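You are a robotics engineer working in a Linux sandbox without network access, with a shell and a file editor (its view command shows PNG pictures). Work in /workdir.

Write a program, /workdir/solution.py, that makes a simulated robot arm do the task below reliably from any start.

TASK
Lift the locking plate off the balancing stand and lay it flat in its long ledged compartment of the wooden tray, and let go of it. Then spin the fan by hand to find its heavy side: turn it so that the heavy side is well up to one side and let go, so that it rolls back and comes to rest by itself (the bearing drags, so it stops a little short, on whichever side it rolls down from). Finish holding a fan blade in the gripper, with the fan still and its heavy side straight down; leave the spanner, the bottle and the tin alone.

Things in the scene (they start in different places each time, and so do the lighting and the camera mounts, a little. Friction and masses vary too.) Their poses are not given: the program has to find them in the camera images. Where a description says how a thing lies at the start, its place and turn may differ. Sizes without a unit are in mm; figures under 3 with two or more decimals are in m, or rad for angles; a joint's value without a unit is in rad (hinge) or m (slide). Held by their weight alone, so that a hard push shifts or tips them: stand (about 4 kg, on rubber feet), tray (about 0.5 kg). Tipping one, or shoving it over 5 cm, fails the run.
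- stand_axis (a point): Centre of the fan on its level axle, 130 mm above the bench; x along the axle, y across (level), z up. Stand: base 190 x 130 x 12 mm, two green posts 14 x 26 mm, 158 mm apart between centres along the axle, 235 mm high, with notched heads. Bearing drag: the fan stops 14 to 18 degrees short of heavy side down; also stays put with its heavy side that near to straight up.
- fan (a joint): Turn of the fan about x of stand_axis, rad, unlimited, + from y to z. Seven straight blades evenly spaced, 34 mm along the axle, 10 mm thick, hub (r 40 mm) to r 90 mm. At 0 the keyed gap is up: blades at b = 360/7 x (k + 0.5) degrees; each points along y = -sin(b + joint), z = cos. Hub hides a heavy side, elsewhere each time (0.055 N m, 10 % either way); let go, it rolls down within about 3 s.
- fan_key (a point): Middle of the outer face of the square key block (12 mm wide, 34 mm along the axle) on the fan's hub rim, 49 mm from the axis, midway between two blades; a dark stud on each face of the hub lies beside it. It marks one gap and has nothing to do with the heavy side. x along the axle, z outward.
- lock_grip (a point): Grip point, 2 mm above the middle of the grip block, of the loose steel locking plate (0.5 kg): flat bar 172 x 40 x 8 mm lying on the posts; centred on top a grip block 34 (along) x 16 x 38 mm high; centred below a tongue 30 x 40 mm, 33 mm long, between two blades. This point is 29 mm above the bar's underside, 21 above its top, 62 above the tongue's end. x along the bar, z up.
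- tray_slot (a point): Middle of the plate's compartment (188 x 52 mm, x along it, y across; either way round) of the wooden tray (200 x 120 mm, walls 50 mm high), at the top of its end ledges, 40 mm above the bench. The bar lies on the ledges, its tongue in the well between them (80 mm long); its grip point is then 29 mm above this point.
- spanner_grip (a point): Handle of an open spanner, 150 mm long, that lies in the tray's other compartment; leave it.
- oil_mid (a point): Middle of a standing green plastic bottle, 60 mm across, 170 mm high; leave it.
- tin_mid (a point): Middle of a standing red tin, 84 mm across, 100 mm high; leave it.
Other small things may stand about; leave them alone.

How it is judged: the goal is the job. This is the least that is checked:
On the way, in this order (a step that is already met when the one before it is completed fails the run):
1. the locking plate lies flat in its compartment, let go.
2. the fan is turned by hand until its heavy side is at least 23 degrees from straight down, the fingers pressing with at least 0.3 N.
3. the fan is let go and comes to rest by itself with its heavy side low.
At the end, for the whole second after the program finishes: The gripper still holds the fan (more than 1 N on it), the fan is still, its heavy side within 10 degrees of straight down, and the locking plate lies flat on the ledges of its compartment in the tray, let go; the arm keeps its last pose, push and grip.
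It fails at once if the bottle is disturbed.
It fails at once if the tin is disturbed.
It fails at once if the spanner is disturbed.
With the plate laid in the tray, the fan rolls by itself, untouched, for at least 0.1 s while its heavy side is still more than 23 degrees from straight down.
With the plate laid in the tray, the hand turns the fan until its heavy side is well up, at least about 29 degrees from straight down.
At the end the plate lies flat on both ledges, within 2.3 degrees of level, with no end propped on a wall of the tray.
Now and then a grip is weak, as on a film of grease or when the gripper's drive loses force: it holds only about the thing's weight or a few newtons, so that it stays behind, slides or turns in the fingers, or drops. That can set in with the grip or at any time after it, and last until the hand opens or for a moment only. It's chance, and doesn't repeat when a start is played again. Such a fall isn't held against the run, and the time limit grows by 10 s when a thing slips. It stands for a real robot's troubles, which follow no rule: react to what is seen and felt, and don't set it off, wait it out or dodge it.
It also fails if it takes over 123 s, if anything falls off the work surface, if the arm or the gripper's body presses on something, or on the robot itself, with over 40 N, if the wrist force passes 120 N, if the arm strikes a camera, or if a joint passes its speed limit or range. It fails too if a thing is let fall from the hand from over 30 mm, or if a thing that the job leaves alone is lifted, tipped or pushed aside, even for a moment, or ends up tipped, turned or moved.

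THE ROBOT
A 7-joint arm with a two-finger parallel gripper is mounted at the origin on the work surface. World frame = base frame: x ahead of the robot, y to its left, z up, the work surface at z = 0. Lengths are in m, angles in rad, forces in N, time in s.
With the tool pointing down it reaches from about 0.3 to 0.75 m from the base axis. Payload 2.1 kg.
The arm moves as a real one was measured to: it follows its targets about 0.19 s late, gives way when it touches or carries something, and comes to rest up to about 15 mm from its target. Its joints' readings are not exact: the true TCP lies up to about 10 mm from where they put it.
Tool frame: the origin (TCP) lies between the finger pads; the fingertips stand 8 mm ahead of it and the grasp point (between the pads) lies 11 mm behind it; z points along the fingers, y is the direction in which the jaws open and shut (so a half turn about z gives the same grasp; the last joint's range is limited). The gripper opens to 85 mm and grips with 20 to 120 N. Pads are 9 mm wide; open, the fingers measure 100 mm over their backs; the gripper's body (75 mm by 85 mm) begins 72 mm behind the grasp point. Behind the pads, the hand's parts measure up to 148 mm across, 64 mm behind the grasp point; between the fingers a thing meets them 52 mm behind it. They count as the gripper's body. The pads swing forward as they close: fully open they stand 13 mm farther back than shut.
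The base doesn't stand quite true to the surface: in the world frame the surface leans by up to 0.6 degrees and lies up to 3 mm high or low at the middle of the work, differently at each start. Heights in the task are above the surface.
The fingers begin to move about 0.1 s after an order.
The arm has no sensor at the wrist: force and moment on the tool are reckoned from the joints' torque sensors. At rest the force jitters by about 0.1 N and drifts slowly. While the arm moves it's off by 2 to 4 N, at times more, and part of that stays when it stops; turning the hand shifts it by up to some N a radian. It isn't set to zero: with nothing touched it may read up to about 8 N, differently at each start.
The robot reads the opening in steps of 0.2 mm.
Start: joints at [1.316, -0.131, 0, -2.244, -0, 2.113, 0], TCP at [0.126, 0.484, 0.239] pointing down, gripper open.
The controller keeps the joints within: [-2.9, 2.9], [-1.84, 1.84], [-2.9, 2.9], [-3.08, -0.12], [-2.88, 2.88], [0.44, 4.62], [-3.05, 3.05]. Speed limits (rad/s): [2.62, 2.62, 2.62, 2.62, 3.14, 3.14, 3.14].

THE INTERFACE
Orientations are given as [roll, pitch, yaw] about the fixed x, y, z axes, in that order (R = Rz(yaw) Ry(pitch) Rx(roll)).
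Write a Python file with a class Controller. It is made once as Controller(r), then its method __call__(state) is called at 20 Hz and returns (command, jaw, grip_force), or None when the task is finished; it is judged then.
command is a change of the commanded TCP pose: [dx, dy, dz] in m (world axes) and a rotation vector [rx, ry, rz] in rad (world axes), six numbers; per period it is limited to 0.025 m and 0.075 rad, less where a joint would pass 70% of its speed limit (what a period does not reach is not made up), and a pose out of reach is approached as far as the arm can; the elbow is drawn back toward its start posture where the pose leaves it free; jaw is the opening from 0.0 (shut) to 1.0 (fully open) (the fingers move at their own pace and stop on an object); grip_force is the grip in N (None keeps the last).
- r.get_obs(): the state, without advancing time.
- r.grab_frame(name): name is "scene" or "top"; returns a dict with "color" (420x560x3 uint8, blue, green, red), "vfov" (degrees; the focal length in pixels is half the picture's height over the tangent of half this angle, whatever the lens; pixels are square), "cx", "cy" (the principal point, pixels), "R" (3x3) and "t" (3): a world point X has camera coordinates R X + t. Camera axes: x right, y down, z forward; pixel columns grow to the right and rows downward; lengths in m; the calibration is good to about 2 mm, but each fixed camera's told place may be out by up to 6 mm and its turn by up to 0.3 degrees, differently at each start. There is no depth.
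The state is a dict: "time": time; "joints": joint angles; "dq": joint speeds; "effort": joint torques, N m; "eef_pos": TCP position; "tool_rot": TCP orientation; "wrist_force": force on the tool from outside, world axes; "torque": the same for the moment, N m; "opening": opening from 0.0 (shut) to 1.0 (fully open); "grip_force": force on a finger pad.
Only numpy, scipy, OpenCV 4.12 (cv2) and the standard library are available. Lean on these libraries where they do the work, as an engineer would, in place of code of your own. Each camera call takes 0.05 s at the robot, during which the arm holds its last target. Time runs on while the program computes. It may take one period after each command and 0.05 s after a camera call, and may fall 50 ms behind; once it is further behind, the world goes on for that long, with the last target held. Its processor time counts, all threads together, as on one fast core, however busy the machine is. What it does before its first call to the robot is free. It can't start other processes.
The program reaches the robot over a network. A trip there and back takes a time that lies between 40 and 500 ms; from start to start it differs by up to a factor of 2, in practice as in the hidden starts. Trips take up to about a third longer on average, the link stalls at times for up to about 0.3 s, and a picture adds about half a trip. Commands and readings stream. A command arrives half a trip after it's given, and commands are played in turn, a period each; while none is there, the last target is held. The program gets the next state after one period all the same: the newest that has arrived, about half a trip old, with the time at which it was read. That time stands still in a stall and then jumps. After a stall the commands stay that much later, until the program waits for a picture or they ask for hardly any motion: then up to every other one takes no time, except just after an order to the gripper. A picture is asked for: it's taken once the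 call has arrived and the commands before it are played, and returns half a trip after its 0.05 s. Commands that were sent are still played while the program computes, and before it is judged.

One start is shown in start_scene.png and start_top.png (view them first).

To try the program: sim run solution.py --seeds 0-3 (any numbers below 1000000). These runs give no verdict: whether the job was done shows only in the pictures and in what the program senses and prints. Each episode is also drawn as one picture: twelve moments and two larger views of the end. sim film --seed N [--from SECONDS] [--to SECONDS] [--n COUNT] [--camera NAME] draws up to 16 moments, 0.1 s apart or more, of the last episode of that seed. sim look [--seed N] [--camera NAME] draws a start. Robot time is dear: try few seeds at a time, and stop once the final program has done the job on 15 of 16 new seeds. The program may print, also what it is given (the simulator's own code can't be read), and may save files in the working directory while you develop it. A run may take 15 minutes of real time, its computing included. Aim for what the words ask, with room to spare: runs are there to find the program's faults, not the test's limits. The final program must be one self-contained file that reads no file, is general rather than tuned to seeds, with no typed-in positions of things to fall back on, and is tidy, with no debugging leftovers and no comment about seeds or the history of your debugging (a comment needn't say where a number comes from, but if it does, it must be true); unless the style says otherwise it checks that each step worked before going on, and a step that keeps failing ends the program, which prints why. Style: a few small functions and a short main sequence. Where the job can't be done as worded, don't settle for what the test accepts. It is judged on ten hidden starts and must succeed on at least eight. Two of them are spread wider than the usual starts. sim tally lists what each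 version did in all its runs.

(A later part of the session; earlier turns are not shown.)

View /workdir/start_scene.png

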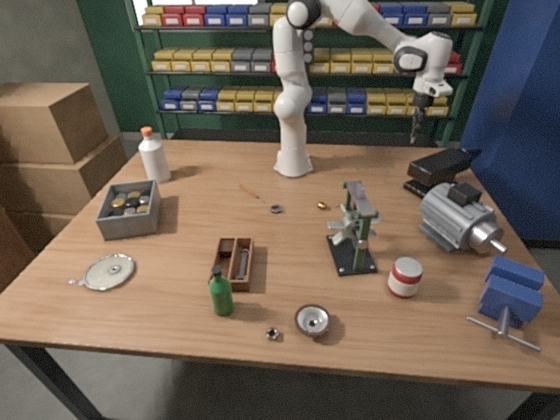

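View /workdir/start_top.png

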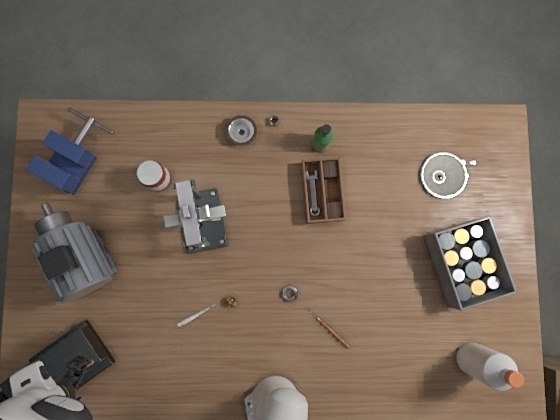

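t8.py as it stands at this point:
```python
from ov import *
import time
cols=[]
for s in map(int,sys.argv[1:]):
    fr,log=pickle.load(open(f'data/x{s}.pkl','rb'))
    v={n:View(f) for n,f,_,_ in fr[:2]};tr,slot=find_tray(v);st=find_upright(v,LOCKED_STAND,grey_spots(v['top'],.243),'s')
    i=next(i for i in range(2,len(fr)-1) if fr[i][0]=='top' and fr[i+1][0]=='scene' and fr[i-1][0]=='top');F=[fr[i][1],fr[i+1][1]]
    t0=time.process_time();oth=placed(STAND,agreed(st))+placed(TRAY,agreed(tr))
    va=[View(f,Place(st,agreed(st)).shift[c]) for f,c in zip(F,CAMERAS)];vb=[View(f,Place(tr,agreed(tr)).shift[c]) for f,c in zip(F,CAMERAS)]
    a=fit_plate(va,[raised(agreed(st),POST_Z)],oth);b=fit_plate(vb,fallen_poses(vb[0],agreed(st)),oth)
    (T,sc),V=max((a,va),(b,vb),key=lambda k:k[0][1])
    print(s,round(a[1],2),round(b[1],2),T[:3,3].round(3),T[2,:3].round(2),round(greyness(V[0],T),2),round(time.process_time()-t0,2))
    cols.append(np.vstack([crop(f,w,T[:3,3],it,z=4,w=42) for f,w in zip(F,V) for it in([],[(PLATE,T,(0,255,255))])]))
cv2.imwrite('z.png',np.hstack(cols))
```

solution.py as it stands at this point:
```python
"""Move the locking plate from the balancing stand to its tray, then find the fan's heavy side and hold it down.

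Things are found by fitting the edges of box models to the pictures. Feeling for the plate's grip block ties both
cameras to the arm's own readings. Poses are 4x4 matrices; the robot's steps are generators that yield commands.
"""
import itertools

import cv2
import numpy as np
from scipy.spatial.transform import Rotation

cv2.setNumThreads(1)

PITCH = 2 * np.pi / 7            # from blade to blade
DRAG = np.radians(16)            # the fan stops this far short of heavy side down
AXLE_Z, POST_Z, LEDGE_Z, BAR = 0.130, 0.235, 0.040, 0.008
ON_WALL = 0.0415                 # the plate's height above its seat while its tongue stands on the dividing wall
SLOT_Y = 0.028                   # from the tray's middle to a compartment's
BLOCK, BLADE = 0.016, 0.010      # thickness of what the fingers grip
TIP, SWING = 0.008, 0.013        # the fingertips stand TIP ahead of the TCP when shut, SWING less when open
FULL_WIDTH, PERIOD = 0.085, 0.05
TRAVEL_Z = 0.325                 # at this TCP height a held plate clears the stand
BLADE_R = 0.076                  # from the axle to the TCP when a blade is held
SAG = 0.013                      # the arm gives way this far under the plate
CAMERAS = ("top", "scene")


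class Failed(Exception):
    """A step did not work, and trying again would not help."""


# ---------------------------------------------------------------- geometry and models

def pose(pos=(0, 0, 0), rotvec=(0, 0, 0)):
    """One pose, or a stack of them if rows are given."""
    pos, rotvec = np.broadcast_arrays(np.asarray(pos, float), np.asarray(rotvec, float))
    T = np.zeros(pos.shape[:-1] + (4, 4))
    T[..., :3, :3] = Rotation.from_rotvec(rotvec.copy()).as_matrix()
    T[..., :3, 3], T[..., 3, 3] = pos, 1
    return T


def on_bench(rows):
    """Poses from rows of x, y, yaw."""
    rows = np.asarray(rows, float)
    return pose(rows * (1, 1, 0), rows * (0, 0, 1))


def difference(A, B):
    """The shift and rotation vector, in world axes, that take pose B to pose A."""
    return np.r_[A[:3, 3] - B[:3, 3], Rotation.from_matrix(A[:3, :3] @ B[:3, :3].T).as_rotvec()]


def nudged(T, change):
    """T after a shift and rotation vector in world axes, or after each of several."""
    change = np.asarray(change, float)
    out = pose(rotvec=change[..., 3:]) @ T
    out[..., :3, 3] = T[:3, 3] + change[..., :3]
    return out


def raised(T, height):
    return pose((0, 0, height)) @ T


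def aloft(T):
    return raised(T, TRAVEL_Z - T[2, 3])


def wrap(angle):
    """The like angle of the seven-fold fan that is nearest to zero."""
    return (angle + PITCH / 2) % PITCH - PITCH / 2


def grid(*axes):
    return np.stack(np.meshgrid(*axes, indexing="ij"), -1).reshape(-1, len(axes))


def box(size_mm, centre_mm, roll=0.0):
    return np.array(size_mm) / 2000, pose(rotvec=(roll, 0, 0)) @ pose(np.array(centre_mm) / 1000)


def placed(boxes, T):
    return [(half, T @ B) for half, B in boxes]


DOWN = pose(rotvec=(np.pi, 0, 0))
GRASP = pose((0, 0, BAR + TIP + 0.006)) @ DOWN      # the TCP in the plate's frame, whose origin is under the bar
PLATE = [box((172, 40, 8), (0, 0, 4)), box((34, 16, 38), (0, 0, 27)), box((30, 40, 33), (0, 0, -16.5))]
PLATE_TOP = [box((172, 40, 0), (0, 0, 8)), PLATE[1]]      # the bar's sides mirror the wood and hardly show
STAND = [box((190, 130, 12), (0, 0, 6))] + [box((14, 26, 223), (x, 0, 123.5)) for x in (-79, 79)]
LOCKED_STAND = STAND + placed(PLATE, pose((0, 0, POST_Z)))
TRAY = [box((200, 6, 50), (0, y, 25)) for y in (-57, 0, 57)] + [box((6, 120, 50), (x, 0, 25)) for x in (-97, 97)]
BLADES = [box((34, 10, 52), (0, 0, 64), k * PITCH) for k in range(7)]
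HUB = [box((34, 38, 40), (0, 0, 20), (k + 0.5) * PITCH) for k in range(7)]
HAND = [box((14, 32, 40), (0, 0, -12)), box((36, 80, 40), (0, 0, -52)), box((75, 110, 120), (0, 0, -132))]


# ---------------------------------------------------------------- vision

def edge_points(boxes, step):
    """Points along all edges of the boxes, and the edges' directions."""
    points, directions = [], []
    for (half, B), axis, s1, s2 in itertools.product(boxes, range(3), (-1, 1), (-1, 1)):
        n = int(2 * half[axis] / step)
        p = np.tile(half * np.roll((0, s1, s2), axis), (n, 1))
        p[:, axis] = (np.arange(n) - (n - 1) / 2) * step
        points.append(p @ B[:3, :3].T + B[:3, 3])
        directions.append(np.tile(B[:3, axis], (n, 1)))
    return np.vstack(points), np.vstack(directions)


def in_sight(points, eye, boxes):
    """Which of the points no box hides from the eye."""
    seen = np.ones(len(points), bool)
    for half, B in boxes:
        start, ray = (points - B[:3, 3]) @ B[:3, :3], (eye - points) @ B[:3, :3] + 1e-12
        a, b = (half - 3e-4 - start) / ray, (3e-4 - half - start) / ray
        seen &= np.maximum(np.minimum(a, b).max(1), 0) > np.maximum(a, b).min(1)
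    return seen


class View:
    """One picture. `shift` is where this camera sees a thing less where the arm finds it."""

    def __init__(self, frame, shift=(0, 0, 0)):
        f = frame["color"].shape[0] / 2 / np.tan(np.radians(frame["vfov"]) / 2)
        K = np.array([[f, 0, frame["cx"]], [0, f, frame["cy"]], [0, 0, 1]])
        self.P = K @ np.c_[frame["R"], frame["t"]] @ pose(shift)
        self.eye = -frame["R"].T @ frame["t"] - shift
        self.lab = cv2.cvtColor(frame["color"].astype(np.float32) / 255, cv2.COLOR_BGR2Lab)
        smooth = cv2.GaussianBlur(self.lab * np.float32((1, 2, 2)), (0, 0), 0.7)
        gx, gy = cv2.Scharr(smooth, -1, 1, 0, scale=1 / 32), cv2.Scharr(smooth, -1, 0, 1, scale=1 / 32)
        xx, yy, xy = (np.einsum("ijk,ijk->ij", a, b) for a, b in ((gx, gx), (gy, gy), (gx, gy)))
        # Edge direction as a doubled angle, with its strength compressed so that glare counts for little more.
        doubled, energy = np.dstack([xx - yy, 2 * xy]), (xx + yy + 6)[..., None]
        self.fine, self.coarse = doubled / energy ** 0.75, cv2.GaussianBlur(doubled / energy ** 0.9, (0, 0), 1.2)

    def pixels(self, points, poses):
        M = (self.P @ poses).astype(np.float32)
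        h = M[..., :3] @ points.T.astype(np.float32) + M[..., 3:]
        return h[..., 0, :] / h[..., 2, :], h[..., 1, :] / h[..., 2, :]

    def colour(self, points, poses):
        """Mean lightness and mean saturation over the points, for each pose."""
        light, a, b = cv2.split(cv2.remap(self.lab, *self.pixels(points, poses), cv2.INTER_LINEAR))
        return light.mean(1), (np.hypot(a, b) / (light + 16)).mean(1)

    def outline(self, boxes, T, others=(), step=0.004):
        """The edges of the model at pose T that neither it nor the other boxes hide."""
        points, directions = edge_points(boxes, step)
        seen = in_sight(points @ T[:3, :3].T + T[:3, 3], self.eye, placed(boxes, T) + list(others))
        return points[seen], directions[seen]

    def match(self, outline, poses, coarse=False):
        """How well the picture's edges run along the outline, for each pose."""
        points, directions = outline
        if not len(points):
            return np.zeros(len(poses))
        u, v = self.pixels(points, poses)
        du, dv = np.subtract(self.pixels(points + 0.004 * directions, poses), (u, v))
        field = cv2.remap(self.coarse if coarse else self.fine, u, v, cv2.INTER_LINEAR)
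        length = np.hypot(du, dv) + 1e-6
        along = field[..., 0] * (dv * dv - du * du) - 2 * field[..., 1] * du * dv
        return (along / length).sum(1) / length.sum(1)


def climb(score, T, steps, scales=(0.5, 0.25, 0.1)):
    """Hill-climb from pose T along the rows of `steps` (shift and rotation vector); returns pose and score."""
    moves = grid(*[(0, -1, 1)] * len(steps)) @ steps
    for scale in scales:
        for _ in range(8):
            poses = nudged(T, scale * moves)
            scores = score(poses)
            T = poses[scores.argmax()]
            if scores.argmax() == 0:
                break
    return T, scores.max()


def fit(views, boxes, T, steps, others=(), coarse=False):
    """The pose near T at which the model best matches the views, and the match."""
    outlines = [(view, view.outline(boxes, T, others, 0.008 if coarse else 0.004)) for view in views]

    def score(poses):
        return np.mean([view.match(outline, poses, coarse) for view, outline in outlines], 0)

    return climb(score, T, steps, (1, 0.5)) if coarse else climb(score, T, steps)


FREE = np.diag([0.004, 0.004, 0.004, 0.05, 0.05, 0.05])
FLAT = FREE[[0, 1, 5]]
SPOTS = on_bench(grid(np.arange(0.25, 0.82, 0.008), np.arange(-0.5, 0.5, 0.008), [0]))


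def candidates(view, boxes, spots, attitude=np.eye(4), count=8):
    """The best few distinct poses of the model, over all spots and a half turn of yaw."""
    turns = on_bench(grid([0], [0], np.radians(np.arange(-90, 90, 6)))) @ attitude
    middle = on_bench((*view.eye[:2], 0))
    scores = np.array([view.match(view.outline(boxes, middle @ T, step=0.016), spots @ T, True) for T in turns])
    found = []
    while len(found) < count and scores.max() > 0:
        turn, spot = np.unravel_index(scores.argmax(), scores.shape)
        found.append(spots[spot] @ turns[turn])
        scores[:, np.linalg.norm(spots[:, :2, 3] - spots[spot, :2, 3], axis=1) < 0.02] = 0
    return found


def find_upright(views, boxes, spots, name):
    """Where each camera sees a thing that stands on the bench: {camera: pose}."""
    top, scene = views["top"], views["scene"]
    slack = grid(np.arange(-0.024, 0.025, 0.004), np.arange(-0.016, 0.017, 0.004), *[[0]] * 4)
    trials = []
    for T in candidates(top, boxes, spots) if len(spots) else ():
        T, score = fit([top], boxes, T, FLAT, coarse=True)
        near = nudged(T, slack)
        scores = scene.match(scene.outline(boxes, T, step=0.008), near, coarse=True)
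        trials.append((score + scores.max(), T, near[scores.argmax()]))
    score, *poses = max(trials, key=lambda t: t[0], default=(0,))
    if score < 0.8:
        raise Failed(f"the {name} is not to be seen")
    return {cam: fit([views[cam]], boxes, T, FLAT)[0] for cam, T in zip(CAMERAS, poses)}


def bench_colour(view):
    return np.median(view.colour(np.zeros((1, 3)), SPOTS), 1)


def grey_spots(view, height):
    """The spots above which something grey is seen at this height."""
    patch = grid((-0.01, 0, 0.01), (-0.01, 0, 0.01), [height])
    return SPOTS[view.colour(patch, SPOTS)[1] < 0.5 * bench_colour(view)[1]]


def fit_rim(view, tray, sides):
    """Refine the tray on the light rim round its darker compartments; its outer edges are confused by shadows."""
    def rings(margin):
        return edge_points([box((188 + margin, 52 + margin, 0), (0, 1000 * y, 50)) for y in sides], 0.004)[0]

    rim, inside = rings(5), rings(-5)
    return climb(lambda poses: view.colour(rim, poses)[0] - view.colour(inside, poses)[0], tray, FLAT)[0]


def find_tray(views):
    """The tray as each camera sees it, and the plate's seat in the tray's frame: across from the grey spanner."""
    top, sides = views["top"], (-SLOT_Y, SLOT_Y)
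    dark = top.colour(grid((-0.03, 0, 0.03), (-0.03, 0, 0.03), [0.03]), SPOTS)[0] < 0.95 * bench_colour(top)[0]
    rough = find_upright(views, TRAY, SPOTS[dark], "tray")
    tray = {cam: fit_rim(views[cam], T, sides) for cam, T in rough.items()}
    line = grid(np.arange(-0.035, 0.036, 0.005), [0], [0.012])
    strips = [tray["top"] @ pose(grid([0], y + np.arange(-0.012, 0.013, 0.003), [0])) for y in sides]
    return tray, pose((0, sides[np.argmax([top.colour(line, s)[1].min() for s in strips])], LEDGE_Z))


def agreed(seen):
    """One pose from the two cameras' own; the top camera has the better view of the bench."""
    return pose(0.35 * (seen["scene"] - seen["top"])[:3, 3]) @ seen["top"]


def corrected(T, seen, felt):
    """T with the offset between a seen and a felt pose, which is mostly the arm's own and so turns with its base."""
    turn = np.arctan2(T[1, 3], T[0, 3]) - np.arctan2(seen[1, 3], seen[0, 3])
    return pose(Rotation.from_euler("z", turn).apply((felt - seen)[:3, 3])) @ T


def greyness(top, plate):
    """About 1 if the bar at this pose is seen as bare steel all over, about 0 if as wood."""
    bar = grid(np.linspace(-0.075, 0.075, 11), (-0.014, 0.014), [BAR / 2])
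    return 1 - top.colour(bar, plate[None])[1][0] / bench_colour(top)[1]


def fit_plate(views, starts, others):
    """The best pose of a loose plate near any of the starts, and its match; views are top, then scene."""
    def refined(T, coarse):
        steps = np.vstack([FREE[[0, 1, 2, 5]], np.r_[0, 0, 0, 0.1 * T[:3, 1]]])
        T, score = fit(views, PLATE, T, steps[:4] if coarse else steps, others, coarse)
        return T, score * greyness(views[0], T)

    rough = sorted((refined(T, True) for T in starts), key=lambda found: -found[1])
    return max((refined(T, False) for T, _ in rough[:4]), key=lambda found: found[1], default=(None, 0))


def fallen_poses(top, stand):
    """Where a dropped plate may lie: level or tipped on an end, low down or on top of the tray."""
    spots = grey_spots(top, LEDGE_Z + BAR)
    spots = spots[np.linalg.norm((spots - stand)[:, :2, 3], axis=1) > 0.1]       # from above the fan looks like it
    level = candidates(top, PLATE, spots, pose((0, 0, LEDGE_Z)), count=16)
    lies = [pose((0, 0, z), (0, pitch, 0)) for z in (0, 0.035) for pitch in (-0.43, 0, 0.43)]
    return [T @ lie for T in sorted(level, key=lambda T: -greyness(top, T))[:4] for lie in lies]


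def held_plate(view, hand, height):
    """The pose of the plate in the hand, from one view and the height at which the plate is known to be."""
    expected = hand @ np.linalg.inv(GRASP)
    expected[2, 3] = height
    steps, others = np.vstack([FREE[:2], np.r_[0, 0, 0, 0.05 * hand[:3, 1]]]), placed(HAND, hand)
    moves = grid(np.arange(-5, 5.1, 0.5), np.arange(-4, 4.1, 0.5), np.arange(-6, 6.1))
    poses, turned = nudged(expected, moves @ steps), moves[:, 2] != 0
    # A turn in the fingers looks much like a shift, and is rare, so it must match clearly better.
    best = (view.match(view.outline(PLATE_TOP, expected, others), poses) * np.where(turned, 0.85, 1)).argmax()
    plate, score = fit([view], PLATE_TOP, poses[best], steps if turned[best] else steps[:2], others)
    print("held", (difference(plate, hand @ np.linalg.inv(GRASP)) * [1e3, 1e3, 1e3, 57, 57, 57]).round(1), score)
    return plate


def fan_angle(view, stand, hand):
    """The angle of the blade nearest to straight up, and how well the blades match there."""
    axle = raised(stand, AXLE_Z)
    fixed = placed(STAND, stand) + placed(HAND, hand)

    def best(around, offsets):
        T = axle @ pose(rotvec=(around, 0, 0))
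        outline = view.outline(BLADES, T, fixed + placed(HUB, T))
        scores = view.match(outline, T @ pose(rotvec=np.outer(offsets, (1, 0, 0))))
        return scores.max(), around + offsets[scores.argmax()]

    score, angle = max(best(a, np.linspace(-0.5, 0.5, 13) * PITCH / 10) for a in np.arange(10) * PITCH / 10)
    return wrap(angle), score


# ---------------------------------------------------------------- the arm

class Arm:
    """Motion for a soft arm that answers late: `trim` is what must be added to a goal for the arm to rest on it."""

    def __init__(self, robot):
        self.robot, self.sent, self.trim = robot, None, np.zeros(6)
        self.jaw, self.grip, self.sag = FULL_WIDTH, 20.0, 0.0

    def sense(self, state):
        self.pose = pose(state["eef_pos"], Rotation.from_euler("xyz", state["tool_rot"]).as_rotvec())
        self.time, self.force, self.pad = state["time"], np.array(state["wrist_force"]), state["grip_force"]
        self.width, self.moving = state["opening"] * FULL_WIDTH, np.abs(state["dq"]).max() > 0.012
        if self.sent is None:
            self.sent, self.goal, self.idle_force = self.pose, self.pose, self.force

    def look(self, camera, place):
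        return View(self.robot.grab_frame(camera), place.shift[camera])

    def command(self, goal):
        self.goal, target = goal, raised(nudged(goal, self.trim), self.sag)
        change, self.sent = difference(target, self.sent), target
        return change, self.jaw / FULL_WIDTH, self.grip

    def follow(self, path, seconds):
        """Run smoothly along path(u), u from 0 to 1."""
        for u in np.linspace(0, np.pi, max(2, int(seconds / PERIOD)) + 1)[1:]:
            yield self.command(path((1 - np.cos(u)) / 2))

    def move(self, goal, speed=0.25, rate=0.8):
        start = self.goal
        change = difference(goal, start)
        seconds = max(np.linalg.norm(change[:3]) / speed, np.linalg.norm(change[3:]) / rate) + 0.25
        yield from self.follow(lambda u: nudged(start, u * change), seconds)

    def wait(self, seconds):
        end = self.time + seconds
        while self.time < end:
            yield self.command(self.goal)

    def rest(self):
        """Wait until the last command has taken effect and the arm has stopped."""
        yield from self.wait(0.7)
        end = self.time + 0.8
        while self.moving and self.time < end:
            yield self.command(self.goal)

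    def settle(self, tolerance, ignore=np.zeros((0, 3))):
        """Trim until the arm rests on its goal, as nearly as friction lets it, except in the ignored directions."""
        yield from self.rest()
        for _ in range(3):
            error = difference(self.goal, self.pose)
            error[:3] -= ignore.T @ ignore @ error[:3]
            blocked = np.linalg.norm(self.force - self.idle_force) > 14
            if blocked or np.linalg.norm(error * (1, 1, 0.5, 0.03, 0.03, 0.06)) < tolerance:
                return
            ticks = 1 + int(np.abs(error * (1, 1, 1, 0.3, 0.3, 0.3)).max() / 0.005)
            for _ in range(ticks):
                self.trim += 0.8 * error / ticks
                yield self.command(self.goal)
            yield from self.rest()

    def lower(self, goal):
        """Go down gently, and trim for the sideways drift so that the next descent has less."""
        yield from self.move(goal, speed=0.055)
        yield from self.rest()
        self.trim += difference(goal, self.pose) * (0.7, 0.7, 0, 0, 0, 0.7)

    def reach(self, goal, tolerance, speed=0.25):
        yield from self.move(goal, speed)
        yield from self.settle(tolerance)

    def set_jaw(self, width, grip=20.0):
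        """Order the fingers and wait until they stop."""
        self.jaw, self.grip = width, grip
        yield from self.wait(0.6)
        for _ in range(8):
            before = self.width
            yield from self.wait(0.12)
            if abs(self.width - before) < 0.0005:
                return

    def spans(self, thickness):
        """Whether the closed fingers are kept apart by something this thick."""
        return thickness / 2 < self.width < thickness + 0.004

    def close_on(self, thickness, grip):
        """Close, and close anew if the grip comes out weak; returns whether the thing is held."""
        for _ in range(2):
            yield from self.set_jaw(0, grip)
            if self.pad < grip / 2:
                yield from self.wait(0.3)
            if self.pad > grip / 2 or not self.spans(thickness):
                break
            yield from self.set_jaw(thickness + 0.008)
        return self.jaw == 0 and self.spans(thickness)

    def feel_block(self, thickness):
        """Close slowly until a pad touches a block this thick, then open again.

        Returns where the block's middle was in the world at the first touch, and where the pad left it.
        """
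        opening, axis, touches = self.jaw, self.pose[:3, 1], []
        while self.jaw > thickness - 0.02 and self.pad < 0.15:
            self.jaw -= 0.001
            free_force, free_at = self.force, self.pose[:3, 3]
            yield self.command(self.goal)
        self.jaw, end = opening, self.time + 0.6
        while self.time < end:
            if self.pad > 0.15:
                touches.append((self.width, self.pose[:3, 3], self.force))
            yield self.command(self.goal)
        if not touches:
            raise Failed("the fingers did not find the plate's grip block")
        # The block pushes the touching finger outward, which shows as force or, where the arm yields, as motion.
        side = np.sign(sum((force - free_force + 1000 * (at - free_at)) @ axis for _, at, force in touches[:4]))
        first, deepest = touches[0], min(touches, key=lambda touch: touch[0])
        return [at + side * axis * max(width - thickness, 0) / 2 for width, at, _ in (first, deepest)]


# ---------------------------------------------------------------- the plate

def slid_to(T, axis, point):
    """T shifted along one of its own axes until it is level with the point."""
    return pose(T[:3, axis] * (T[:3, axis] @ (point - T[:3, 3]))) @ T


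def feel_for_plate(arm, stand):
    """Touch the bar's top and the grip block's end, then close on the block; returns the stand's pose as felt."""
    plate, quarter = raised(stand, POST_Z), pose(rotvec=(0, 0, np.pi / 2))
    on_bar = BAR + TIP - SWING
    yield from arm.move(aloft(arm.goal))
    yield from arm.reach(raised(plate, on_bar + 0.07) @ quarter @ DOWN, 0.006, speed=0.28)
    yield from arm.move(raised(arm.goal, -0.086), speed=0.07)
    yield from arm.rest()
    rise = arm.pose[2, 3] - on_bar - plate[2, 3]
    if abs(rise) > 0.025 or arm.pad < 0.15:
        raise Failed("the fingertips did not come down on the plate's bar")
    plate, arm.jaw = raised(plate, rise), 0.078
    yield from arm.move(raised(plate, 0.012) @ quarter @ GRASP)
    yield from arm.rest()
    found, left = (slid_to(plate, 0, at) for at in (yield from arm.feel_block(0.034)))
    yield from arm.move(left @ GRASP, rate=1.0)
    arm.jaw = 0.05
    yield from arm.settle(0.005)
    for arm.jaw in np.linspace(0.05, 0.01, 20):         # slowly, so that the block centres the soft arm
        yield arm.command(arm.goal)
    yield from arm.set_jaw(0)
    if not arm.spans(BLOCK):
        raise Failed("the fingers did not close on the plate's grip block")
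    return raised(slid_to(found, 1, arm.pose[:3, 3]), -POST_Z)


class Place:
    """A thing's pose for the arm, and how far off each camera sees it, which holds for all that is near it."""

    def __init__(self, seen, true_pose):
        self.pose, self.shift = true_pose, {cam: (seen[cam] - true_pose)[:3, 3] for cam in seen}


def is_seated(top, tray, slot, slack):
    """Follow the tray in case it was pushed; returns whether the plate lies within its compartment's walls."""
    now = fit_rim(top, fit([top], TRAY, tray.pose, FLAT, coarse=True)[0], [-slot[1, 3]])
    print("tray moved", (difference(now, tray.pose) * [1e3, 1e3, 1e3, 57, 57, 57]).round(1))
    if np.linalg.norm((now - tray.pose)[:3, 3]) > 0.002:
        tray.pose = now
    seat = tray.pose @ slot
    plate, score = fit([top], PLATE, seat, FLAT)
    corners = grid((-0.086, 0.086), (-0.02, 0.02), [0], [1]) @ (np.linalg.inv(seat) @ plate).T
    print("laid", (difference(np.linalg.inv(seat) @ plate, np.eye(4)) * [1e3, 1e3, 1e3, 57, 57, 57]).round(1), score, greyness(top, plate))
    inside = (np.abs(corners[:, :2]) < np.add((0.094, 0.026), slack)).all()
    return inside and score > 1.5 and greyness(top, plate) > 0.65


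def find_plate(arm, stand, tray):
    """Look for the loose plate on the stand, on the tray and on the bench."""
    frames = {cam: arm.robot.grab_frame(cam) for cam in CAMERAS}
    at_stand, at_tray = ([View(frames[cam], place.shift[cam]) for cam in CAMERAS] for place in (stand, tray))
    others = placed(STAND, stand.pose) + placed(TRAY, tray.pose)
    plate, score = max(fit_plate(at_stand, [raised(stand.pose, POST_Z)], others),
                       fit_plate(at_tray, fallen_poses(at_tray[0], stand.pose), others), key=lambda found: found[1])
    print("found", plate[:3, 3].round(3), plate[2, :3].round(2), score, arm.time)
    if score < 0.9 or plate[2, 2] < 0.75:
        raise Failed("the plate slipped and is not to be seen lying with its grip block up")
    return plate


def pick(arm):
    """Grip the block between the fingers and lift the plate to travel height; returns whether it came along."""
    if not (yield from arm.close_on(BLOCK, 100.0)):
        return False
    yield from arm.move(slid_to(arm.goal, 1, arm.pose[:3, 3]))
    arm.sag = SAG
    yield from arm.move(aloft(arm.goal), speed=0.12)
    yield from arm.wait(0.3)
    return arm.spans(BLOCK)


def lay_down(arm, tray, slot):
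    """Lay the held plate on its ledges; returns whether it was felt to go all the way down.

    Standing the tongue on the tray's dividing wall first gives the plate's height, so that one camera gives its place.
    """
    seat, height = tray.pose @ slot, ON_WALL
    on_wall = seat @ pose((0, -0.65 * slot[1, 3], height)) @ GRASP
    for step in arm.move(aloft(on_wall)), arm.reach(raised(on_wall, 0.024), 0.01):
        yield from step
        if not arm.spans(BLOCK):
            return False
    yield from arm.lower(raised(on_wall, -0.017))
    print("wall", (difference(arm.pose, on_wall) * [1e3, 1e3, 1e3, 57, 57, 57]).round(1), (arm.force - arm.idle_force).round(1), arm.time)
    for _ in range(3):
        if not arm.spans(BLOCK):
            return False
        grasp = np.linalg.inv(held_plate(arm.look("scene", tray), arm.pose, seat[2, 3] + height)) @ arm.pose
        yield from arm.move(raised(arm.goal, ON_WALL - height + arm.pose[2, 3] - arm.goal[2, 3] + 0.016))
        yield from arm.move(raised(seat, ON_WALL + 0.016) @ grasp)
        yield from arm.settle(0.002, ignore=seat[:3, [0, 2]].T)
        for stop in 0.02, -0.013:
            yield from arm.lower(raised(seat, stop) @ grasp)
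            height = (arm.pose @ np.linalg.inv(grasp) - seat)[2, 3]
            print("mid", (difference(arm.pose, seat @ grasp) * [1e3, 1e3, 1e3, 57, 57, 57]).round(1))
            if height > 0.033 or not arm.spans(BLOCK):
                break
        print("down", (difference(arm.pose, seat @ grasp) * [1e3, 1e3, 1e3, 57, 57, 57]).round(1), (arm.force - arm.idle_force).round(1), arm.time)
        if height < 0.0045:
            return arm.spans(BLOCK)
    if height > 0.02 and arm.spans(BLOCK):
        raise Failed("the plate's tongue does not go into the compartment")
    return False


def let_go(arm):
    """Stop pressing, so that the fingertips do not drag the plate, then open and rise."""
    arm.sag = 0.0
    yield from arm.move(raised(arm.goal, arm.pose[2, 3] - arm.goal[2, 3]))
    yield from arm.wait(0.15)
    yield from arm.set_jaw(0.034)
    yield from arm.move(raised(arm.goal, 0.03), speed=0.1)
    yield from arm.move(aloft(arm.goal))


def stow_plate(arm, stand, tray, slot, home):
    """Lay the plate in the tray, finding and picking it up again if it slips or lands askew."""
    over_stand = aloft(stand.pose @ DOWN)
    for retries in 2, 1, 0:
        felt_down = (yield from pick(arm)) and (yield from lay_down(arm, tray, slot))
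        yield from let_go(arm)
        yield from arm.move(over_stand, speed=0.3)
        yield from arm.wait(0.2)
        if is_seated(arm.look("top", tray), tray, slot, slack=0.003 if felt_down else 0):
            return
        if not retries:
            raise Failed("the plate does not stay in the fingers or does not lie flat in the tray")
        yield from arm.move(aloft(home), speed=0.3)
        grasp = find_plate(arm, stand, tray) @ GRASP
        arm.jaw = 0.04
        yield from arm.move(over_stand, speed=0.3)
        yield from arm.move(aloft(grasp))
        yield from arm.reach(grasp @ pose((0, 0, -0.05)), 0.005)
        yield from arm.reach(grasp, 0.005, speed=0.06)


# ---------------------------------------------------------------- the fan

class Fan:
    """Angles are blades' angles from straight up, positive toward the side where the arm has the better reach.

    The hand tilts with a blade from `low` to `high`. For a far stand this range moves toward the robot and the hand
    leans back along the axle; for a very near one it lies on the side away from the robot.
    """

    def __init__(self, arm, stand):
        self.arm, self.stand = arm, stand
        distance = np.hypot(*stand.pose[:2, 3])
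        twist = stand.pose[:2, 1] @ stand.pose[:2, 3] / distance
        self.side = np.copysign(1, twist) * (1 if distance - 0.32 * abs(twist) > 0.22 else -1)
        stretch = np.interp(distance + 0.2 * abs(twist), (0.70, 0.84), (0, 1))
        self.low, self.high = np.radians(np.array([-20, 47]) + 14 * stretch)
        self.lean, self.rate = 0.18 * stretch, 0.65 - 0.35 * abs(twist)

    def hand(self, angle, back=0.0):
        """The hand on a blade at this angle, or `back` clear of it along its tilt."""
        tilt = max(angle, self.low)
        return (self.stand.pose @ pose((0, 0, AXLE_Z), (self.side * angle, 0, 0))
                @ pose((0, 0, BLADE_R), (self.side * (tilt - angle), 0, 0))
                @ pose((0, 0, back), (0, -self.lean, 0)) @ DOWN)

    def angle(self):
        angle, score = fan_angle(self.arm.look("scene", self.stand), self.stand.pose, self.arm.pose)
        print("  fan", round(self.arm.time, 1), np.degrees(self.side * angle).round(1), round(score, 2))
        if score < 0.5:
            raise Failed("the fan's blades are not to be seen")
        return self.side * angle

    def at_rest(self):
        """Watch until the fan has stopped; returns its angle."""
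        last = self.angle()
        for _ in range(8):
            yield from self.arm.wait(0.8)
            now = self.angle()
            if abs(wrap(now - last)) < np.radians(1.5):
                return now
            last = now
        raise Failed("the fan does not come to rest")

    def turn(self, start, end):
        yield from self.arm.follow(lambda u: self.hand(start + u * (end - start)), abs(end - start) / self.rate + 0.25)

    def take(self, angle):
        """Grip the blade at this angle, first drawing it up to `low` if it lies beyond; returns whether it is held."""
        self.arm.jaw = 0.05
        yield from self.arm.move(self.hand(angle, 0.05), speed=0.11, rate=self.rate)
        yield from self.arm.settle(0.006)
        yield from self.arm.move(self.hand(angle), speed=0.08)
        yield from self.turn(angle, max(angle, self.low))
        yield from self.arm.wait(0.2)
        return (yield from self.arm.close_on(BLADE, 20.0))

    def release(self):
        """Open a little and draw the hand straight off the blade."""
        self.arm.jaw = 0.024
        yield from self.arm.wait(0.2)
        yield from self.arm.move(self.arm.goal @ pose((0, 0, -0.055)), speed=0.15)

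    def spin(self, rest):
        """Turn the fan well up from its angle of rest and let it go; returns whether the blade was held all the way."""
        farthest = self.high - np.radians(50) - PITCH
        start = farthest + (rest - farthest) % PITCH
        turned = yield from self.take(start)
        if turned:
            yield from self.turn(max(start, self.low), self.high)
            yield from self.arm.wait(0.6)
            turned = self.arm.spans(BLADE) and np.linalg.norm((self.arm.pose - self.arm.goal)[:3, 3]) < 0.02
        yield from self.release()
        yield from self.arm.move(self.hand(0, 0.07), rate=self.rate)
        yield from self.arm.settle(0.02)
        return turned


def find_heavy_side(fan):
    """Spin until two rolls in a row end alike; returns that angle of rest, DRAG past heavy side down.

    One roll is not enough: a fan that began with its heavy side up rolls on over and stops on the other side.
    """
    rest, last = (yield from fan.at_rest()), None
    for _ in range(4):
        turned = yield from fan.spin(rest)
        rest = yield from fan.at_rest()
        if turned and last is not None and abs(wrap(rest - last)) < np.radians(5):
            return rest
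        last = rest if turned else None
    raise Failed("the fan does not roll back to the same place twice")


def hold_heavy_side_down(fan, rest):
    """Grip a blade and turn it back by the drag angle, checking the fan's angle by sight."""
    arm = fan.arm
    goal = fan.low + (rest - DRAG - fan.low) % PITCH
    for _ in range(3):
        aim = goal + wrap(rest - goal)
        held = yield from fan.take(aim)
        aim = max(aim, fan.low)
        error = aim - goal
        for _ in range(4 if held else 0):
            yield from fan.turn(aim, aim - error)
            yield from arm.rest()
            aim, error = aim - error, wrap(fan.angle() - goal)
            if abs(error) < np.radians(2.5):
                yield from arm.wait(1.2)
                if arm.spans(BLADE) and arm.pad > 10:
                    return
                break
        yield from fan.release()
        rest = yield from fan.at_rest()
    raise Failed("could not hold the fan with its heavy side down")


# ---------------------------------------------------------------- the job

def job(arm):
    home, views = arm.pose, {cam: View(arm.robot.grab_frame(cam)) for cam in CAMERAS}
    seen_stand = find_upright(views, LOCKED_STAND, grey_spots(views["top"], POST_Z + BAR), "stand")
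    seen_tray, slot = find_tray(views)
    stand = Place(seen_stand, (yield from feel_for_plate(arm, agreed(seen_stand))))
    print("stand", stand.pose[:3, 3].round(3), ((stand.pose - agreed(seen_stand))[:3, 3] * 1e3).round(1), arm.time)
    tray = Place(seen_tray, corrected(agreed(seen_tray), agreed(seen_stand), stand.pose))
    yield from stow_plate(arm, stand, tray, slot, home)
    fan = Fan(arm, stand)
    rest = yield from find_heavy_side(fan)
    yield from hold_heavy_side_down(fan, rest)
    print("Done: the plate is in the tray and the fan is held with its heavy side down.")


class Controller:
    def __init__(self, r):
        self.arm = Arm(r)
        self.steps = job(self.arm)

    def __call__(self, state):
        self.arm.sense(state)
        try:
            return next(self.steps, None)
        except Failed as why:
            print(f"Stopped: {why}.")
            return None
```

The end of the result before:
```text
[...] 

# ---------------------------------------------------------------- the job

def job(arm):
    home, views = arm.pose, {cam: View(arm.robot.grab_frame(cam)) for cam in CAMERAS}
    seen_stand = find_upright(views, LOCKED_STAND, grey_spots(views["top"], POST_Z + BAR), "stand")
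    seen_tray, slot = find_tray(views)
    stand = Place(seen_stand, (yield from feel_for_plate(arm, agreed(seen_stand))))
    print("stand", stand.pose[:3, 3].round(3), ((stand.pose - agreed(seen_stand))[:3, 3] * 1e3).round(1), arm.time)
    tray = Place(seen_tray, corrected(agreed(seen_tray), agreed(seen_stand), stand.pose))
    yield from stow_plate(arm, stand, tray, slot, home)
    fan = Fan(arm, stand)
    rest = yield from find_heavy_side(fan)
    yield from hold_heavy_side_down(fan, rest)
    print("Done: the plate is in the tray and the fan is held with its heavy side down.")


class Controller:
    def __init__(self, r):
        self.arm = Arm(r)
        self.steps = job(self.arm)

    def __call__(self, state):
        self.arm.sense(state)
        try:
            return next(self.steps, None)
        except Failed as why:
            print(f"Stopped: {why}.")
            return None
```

```bash
cd /workdir; cp solution.py dbg_version.py; python3 - <<'E'
import re
t=open('solution.py').read()
def between(a,b,new):
    global t
    i=t.index(a);j=t.index(b,i);t=t[:i]+new+t[j:]
def rep(a,b):
    global t
    assert a in t,a; t=t.replace(a,b)
t=re.sub(r'(?m)^ *print\("(held|tray moved|laid|found|wall|mid|down|  fan|stand)".*\n','',t)
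# geometry helpers together
between('def slid_to','def feel_for_plate','')
rep('def wrap(','''def slid_to(T, axis, point):
    """T shifted along one of its own axes until it is level with the point."""
    return pose(T[:3, axis] * (T[:3, axis] @ (point - T[:3, 3]))) @ T


def wrap(''')
between('FREE = np.diag','def candidates','')
rep('''

# ---------------------------------------------------------------- vision
''','''FREE = np.diag([0.004, 0.004, 0.004, 0.05, 0.05, 0.05])      # search steps: shift and rotation vector
FLAT = FREE[[0, 1, 5]]
SPOTS = on_bench(grid(np.arange(0.25, 0.82, 0.008), np.arange(-0.5, 0.5, 0.008), [0]))      # the arm's work area


# ---------------------------------------------------------------- fitting models to pictures
''')
rep('''def find_upright''','''# ---------------------------------------------------------------- finding things

def find_upright''')
between('def grey_spots','def fit_rim','''def is_grey(view, height):
    """For each of the spots, whether something grey is seen above it at this height."""
    patch = grid((-0.01, 0, 0.01), (-0.01, 0, 0.01), [height])
    return view.colour(patch, SPOTS)[1] < 0.5 * bench_colour(view)[1]


def find_stand(views):
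    return find_upright(views, LOCKED_STAND, SPOTS[is_grey(views["top"], POST_Z + BAR)], "stand")


''')
rep("def bench_colour(view):\n",'def bench_colour(view):\n    """The usual lightness and saturation of the bench."""\n')
rep("for T in candidates(top, boxes, spots) if len(spots) else ():","for T in candidates(top, boxes, spots):")
rep("    turns = on_bench(grid([0], [0]","    if not len(spots):\n        return []\n    turns = on_bench(grid([0], [0]")
between('def fallen_poses','def held_plate','''def fallen_poses(top, before):
    """Where grey has appeared, the ways a dropped plate may lie: level or tipped, low down or on top of the tray."""
    spots = SPOTS[is_grey(top, LEDGE_Z + BAR) & ~is_grey(before, LEDGE_Z + BAR)]
    level = candidates(top, PLATE, spots, pose((0, 0, LEDGE_Z)), count=16)
    lies = [pose((0, 0, z), (0, pitch, 0)) for z in (0, 0.035) for pitch in (-0.43, 0, 0.43)]
    return [T @ lie for T in sorted(level, key=lambda T: -greyness(top, T))[:4] for lie in lies]


''')
rep('''    plate, score = fit([view], PLATE_TOP, poses[best], steps if turned[best] else steps[:2], others)
    return plate
''','''    return fit([view], PLATE_TOP, poses[best], steps if turned[best] else steps[:2], others)[0]
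''')
between('class Place:','def pick','''class Place:
    """A thing's pose for the arm, and how far off each camera sees it, which holds for all that is near it."""

    def __init__(self, seen, true_pose):
        self.pose, self.shift = true_pose, {cam: (seen[cam] - true_pose)[:3, 3] for cam in seen}


def is_seated(arm, tray, slot, slack):
    """Follow the tray in case it was pushed; returns whether the plate lies within its compartment's walls."""
    top = arm.look("top", tray)
    now = fit_rim(top, fit([top], TRAY, tray.pose, FLAT, coarse=True)[0], [-slot[1, 3]])
    if np.linalg.norm((now - tray.pose)[:3, 3]) > 0.002:
        tray.pose = now
    seat = tray.pose @ slot
    plate, score = fit([top], PLATE, seat, FLAT)
    corners = grid((-0.086, 0.086), (-0.02, 0.02), [0], [1]) @ (np.linalg.inv(seat) @ plate).T
    gap = ((0.094, 0.026) - np.abs(corners[:, :2])).min()
    seated = gap > -slack and score > 1.5 and greyness(top, plate) > 0.65
    if seated:
        print(f"{arm.time:.0f} s: the plate lies in its compartment, {1000 * gap:.1f} mm from the nearest wall.")
    return seated


def find_plate(arm, stand, tray, first_top):
    """Look for the loose plate on the stand, on the tray and on the bench."""
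    frames = {cam: arm.robot.grab_frame(cam) for cam in CAMERAS}
    at_stand, at_tray = ([View(frames[cam], place.shift[cam]) for cam in CAMERAS] for place in (stand, tray))
    others = placed(STAND, stand.pose) + placed(TRAY, tray.pose)
    fallen = fallen_poses(at_tray[0], View(first_top, tray.shift["top"]))
    plate, score = max(fit_plate(at_stand, [raised(stand.pose, POST_Z)], others), fit_plate(at_tray, fallen, others),
                       key=lambda found: found[1])
    if score < 1.05 or plate[2, 2] < 0.75:
        raise Failed("the plate is not in its compartment, nor to be seen lying with its grip block up")
    print(f"{arm.time:.0f} s: the plate is not seated; picking it up again at {plate[:3, 3].round(3)}.")
    return plate


''')
between('def lay_down','def let_go','''def insert(arm, seat, grasp):
    """Line the plate up over its seat and lower it in two stages; returns how high above the seat it stops."""
    above = raised(seat, ON_WALL + 0.016) @ grasp
    yield from arm.move(slid_to(arm.goal, 2, above[:3, 3]))
    yield from arm.move(above)
    yield from arm.settle(0.002, ignore=seat[:3, [0, 2]].T)
    for stop in 0.02, -0.013:
        yield from arm.lower(raised(seat, stop) @ grasp)
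        height = (arm.pose @ np.linalg.inv(grasp) - seat)[2, 3]
        if height > 0.033 or not arm.spans(BLOCK):
            break
    return height


def lay_down(arm, tray, slot):
    """Lay the held plate on its ledges; returns whether it was felt to go all the way down.

    Standing the tongue on the tray's dividing wall first gives the plate's height, so that one camera gives its place.
    """
    seat, height = tray.pose @ slot, ON_WALL
    on_wall = seat @ pose((0, -0.65 * slot[1, 3], height)) @ GRASP
    for step in arm.move(aloft(on_wall)), arm.reach(raised(on_wall, 0.024), 0.01), arm.lower(raised(on_wall, -0.017)):
        yield from step
        if not arm.spans(BLOCK):
            return False
    for _ in range(3):
        plate = held_plate(arm.look("scene", tray), arm.pose, seat[2, 3] + height)
        height = yield from insert(arm, seat, np.linalg.inv(plate) @ arm.pose)
        if height < 0.0045 or not arm.spans(BLOCK):
            return arm.spans(BLOCK)
        print(f"{arm.time:.0f} s: the plate stopped {1000 * height:.0f} mm above its ledges.")
    if height > 0.02:
        raise Failed("the plate's tongue does not go into the compartment")
    return False


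''')
between('def stow_plate','# ---------------------------------------------------------------- the fan','''def stow_plate(arm, stand, tray, slot, first_top):
    """Lay the plate in the tray, finding and picking it up again if it slips or lands askew."""
    over_stand = aloft(stand.pose @ DOWN)
    for retries in 2, 1, 0:
        felt_down = (yield from pick(arm)) and (yield from lay_down(arm, tray, slot))
        yield from let_go(arm)
        for lookout in over_stand, aloft(arm.home):
            yield from arm.move(lookout, speed=0.3)
            yield from arm.wait(0.2)
            if is_seated(arm, tray, slot, slack=0.003 if felt_down else 0):
                if lookout is not over_stand:
                    yield from arm.move(over_stand, speed=0.3)
                return
        if not retries:
            raise Failed("the plate does not stay in the fingers or does not lie flat in the tray")
        grasp = find_plate(arm, stand, tray, first_top) @ GRASP
        arm.jaw = 0.04
        yield from arm.move(over_stand, speed=0.3)
        yield from arm.move(aloft(grasp))
        yield from arm.reach(grasp @ pose((0, 0, -0.05)), 0.005)
        yield from arm.reach(grasp, 0.005, speed=0.06)


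''')
rep("self.sent, self.goal, self.idle_force = self.pose, self.pose, self.force","self.home = self.sent = self.goal = self.pose\n            self.idle_force = self.force")
rep('''    for arm.jaw in np.linspace(0.05, 0.01, 20):         # slowly, so that the block centres the soft arm
''','''    for width in np.linspace(0.05, 0.01, 20):         # slowly, so that the block centres the soft arm
        arm.jaw = width
''')
rep('''            if abs(wrap(now - last)) < np.radians(1.5):
''','''            if abs(wrap(now - last)) < np.radians(1.5):
                print(f"{self.arm.time:.0f} s: the fan rests with a blade at {np.degrees(now):.1f} degrees.")
''')
rep('''        turned = yield from fan.spin(rest)
''','''        turned = yield from fan.spin(rest)
        if not turned:
            print(f"{fan.arm.time:.0f} s: the blade was not held through the turn.")
''')
rep('''                if arm.spans(BLADE) and arm.pad > 10:
                    return
''','''                if arm.spans(BLADE) and arm.pad > 10:
                    return error
''')
rep('''checking the fan's angle by sight."""''','''checking by sight; returns the angle still left to turn."""''')
between('def job(arm)','class Controller','''def job(arm):
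    frames = {cam: arm.robot.grab_frame(cam) for cam in CAMERAS}
    views = {cam: View(frames[cam]) for cam in CAMERAS}
    seen_stand, (seen_tray, slot) = find_stand(views), find_tray(views)
    stand = Place(seen_stand, (yield from feel_for_plate(arm, agreed(seen_stand))))
    tray = Place(seen_tray, corrected(agreed(seen_tray), agreed(seen_stand), stand.pose))
    yield from stow_plate(arm, stand, tray, slot, frames["top"])
    fan = Fan(arm, stand)
    rest = yield from find_heavy_side(fan)
    error = yield from hold_heavy_side_down(fan, rest)
    print(f"Done: a blade is held with {arm.pad:.0f} N, {np.degrees(error):.1f} degrees from heavy side down.")


''')
open('solution.py','w').write(t)
E
awk 'length>120{print FILENAME":"FNR}' solution.py; wc -l solution.py; sed -n '/- the arm$/,/def close_on/p' solution.py
sed -i 's/fallen_poses(vb\[0\],agreed(st))/fallen_poses(vb[0],View(fr[0][1],Place(tr,agreed(tr)).shift["top"]))/; s/st=find_upright(v,LOCKED_STAND,grey_spots(v\[.top.\],.243),.s.)/st=find_stand(v)/' t8.py; python3 t8.py 6 9 10 12 13 14 15
```

```bash
cd /workdir; sim run solution.py --seeds 100-103
```

```text
740 solution.py
# ---------------------------------------------------------------- the arm

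class Arm:
    """Motion for a soft arm that answers late: `trim` is what must be added to a goal for the arm to rest on it."""

    def __init__(self, robot):
        self.robot, self.sent, self.trim = robot, None, np.zeros(6)
        self.jaw, self.grip, self.sag = FULL_WIDTH, 20.0, 0.0

    def sense(self, state):
        self.pose = pose(state["eef_pos"], Rotation.from_euler("xyz", state["tool_rot"]).as_rotvec())
        self.time, self.force, self.pad = state["time"], np.array(state["wrist_force"]), state["grip_force"]
        self.width, self.moving = state["opening"] * FULL_WIDTH, np.abs(state["dq"]).max() > 0.012
        if self.sent is None:
            self.home = self.sent = self.goal = self.pose
            self.idle_force = self.force

    def look(self, camera, place):
        return View(self.robot.grab_frame(camera), place.shift[camera])

    def command(self, goal):
        self.goal, target = goal, raised(nudged(goal, self.trim), self.sag)
        change, self.sent = difference(target, self.sent), target
        return change, self.jaw / FULL_WIDTH, self.grip

    def follow(self, path, seconds):
        """Run smoothly along path(u), u from 0 to 1."""
        for u in np.linspace(0, np.pi, max(2, int(seconds / PERIOD)) + 1)[1:]:
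            yield self.command(path((1 - np.cos(u)) / 2))

    def move(self, goal, speed=0.25, rate=0.8):
        start = self.goal
        change = difference(goal, start)
        seconds = max(np.linalg.norm(change[:3]) / speed, np.linalg.norm(change[3:]) / rate) + 0.25
        yield from self.follow(lambda u: nudged(start, u * change), seconds)

    def wait(self, seconds):
        end = self.time + seconds
        while self.time < end:
            yield self.command(self.goal)

    def rest(self):
        """Wait until the last command has taken effect and the arm has stopped."""
        yield from self.wait(0.7)
        end = self.time + 0.8
        while self.moving and self.time < end:
            yield self.command(self.goal)

    def settle(self, tolerance, ignore=np.zeros((0, 3))):
        """Trim until the arm rests on its goal, as nearly as friction lets it, except in the ignored directions."""
        yield from self.rest()
        for _ in range(3):
            error = difference(self.goal, self.pose)
            error[:3] -= ignore.T @ ignore @ error[:3]
            blocked = np.linalg.norm(self.force - self.idle_force) > 14
            if blocked or np.linalg.norm(error * (1, 1, 0.5, 0.03, 0.03, 0.06)) < tolerance:
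                return
            ticks = 1 + int(np.abs(error * (1, 1, 1, 0.3, 0.3, 0.3)).max() / 0.005)
            for _ in range(ticks):
                self.trim += 0.8 * error / ticks
                yield self.command(self.goal)
            yield from self.rest()

    def lower(self, goal):
        """Go down gently, and trim for the sideways drift so that the next descent has less."""
        yield from self.move(goal, speed=0.055)
        yield from self.rest()
        self.trim += difference(goal, self.pose) * (0.7, 0.7, 0, 0, 0, 0.7)

    def reach(self, goal, tolerance, speed=0.25):
        yield from self.move(goal, speed)
        yield from self.settle(tolerance)

    def set_jaw(self, width, grip=20.0):
        """Order the fingers and wait until they stop."""
        self.jaw, self.grip = width, grip
        yield from self.wait(0.6)
        for _ in range(8):
            before = self.width
            yield from self.wait(0.12)
            if abs(self.width - before) < 0.0005:
                return

    def spans(self, thickness):
        """Whether the closed fingers are kept apart by something this thick."""
        return thickness / 2 < self.width < thickness + 0.004

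    def close_on(self, thickness, grip):
6 0.75 0.54 [0.589 0.094 0.226] [ 0.06 -0.    1.  ] 0.8 0.43
9 0.84 2.17 [ 0.534 -0.224  0.082] [0. 0. 1.] 0.96 0.41
10 1.45 0.56 [0.574 0.155 0.236] [-0.01 -0.    1.  ] 0.86 0.44
12 1.68 0.35 [0.619 0.237 0.232] [0.01 0.   1.  ] 0.91 0.4
13 0.73 1.59 [0.597 0.026 0.038] [-0.46  0.    0.89] 0.77 0.42
14 0.39 0.61 [ 0.601 -0.217  0.071] [0.42 0.   0.91] 0.44 0.43
15 0.39 0.61 [ 0.645 -0.248 -0.001] [0.37 0.   0.93] 0.45 0.39
```

```text
seed 100: ran (82.71 s, 0.87 s of it while the program computed)
  peaks (forces smoothed over 0.04 s; joint_speed as a share of its limit): {'wrist_N': 16.5, 'joint_speed': 0.42}
  printed:
    38 s: the plate lies in its compartment, 3.5 mm from the nearest wall.
    39 s: the fan rests with a blade at 10.7 degrees.
    57 s: the fan rests with a blade at 9.9 degrees.
    72 s: the fan rests with a blade at 9.9 degrees.
    Done: a blade is held with 20 N, 1.4 degrees from heavy side down.
seed 101: ran (73.83 s, 0.88 s of it while the program computed)
  peaks (forces smoothed over 0.04 s; joint_speed as a share of its limit): {'wrist_N': 15.19, 'joint_speed': 0.43}
  printed:
    38 s: the plate lies in its compartment, 3.4 mm from the nearest wall.
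    39 s: the fan rests with a blade at -18.0 degrees.
    51 s: the fan rests with a blade at 11.1 degrees.
    65 s: the fan rests with a blade at 11.1 degrees.
    Done: a blade is held with 24 N, 1.0 degrees from heavy side down.
seed 102: ran (81.18 s, 0.86 s of it while the program computed)
  peaks (forces smoothed over 0.04 s; joint_speed as a share of its limit): {'wrist_N': 17.35, 'joint_speed': 0.42}
  printed:
    34 s: the plate stopped 6 mm above its ledges.
    44 s: the plate lies in its compartment, 3.9 mm from the nearest wall.
    45 s: the fan rests with a blade at -21.0 degrees.
    58 s: the fan rests with a blade at 9.4 degrees.
    72 s: the fan rests with a blade at 9.4 degrees.
    Done: a blade is held with 22 N, 0.6 degrees from heavy side down.
seed 103: ran (73.64 s, 0.79 s of it while the program computed)
  peaks (forces smoothed over 0.04 s; joint_speed as a share of its limit): {'wrist_N': 15.38, 'joint_speed': 0.42}
  printed:
    36 s: the plate lies in its compartment, 4.8 mm from the nearest wall.
    37 s: the fan rests with a blade at 12.9 degrees.
    51 s: the fan rests with a blade at -4.7 degrees.
    63 s: the fan rests with a blade at -5.1 degrees.
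    Done: a blade is held with 24 N, 1.0 degrees from heavy side down.
seed 100 drawn, picture: /workdir/pics/film_56_100.png
seed 101 drawn, picture: /workdir/pics/film_56_101.png
seed 102 drawn, picture: /workdir/pics/film_56_102.png
seed 103 drawn, picture: /workdir/pics/film_56_103.png
4 run
```

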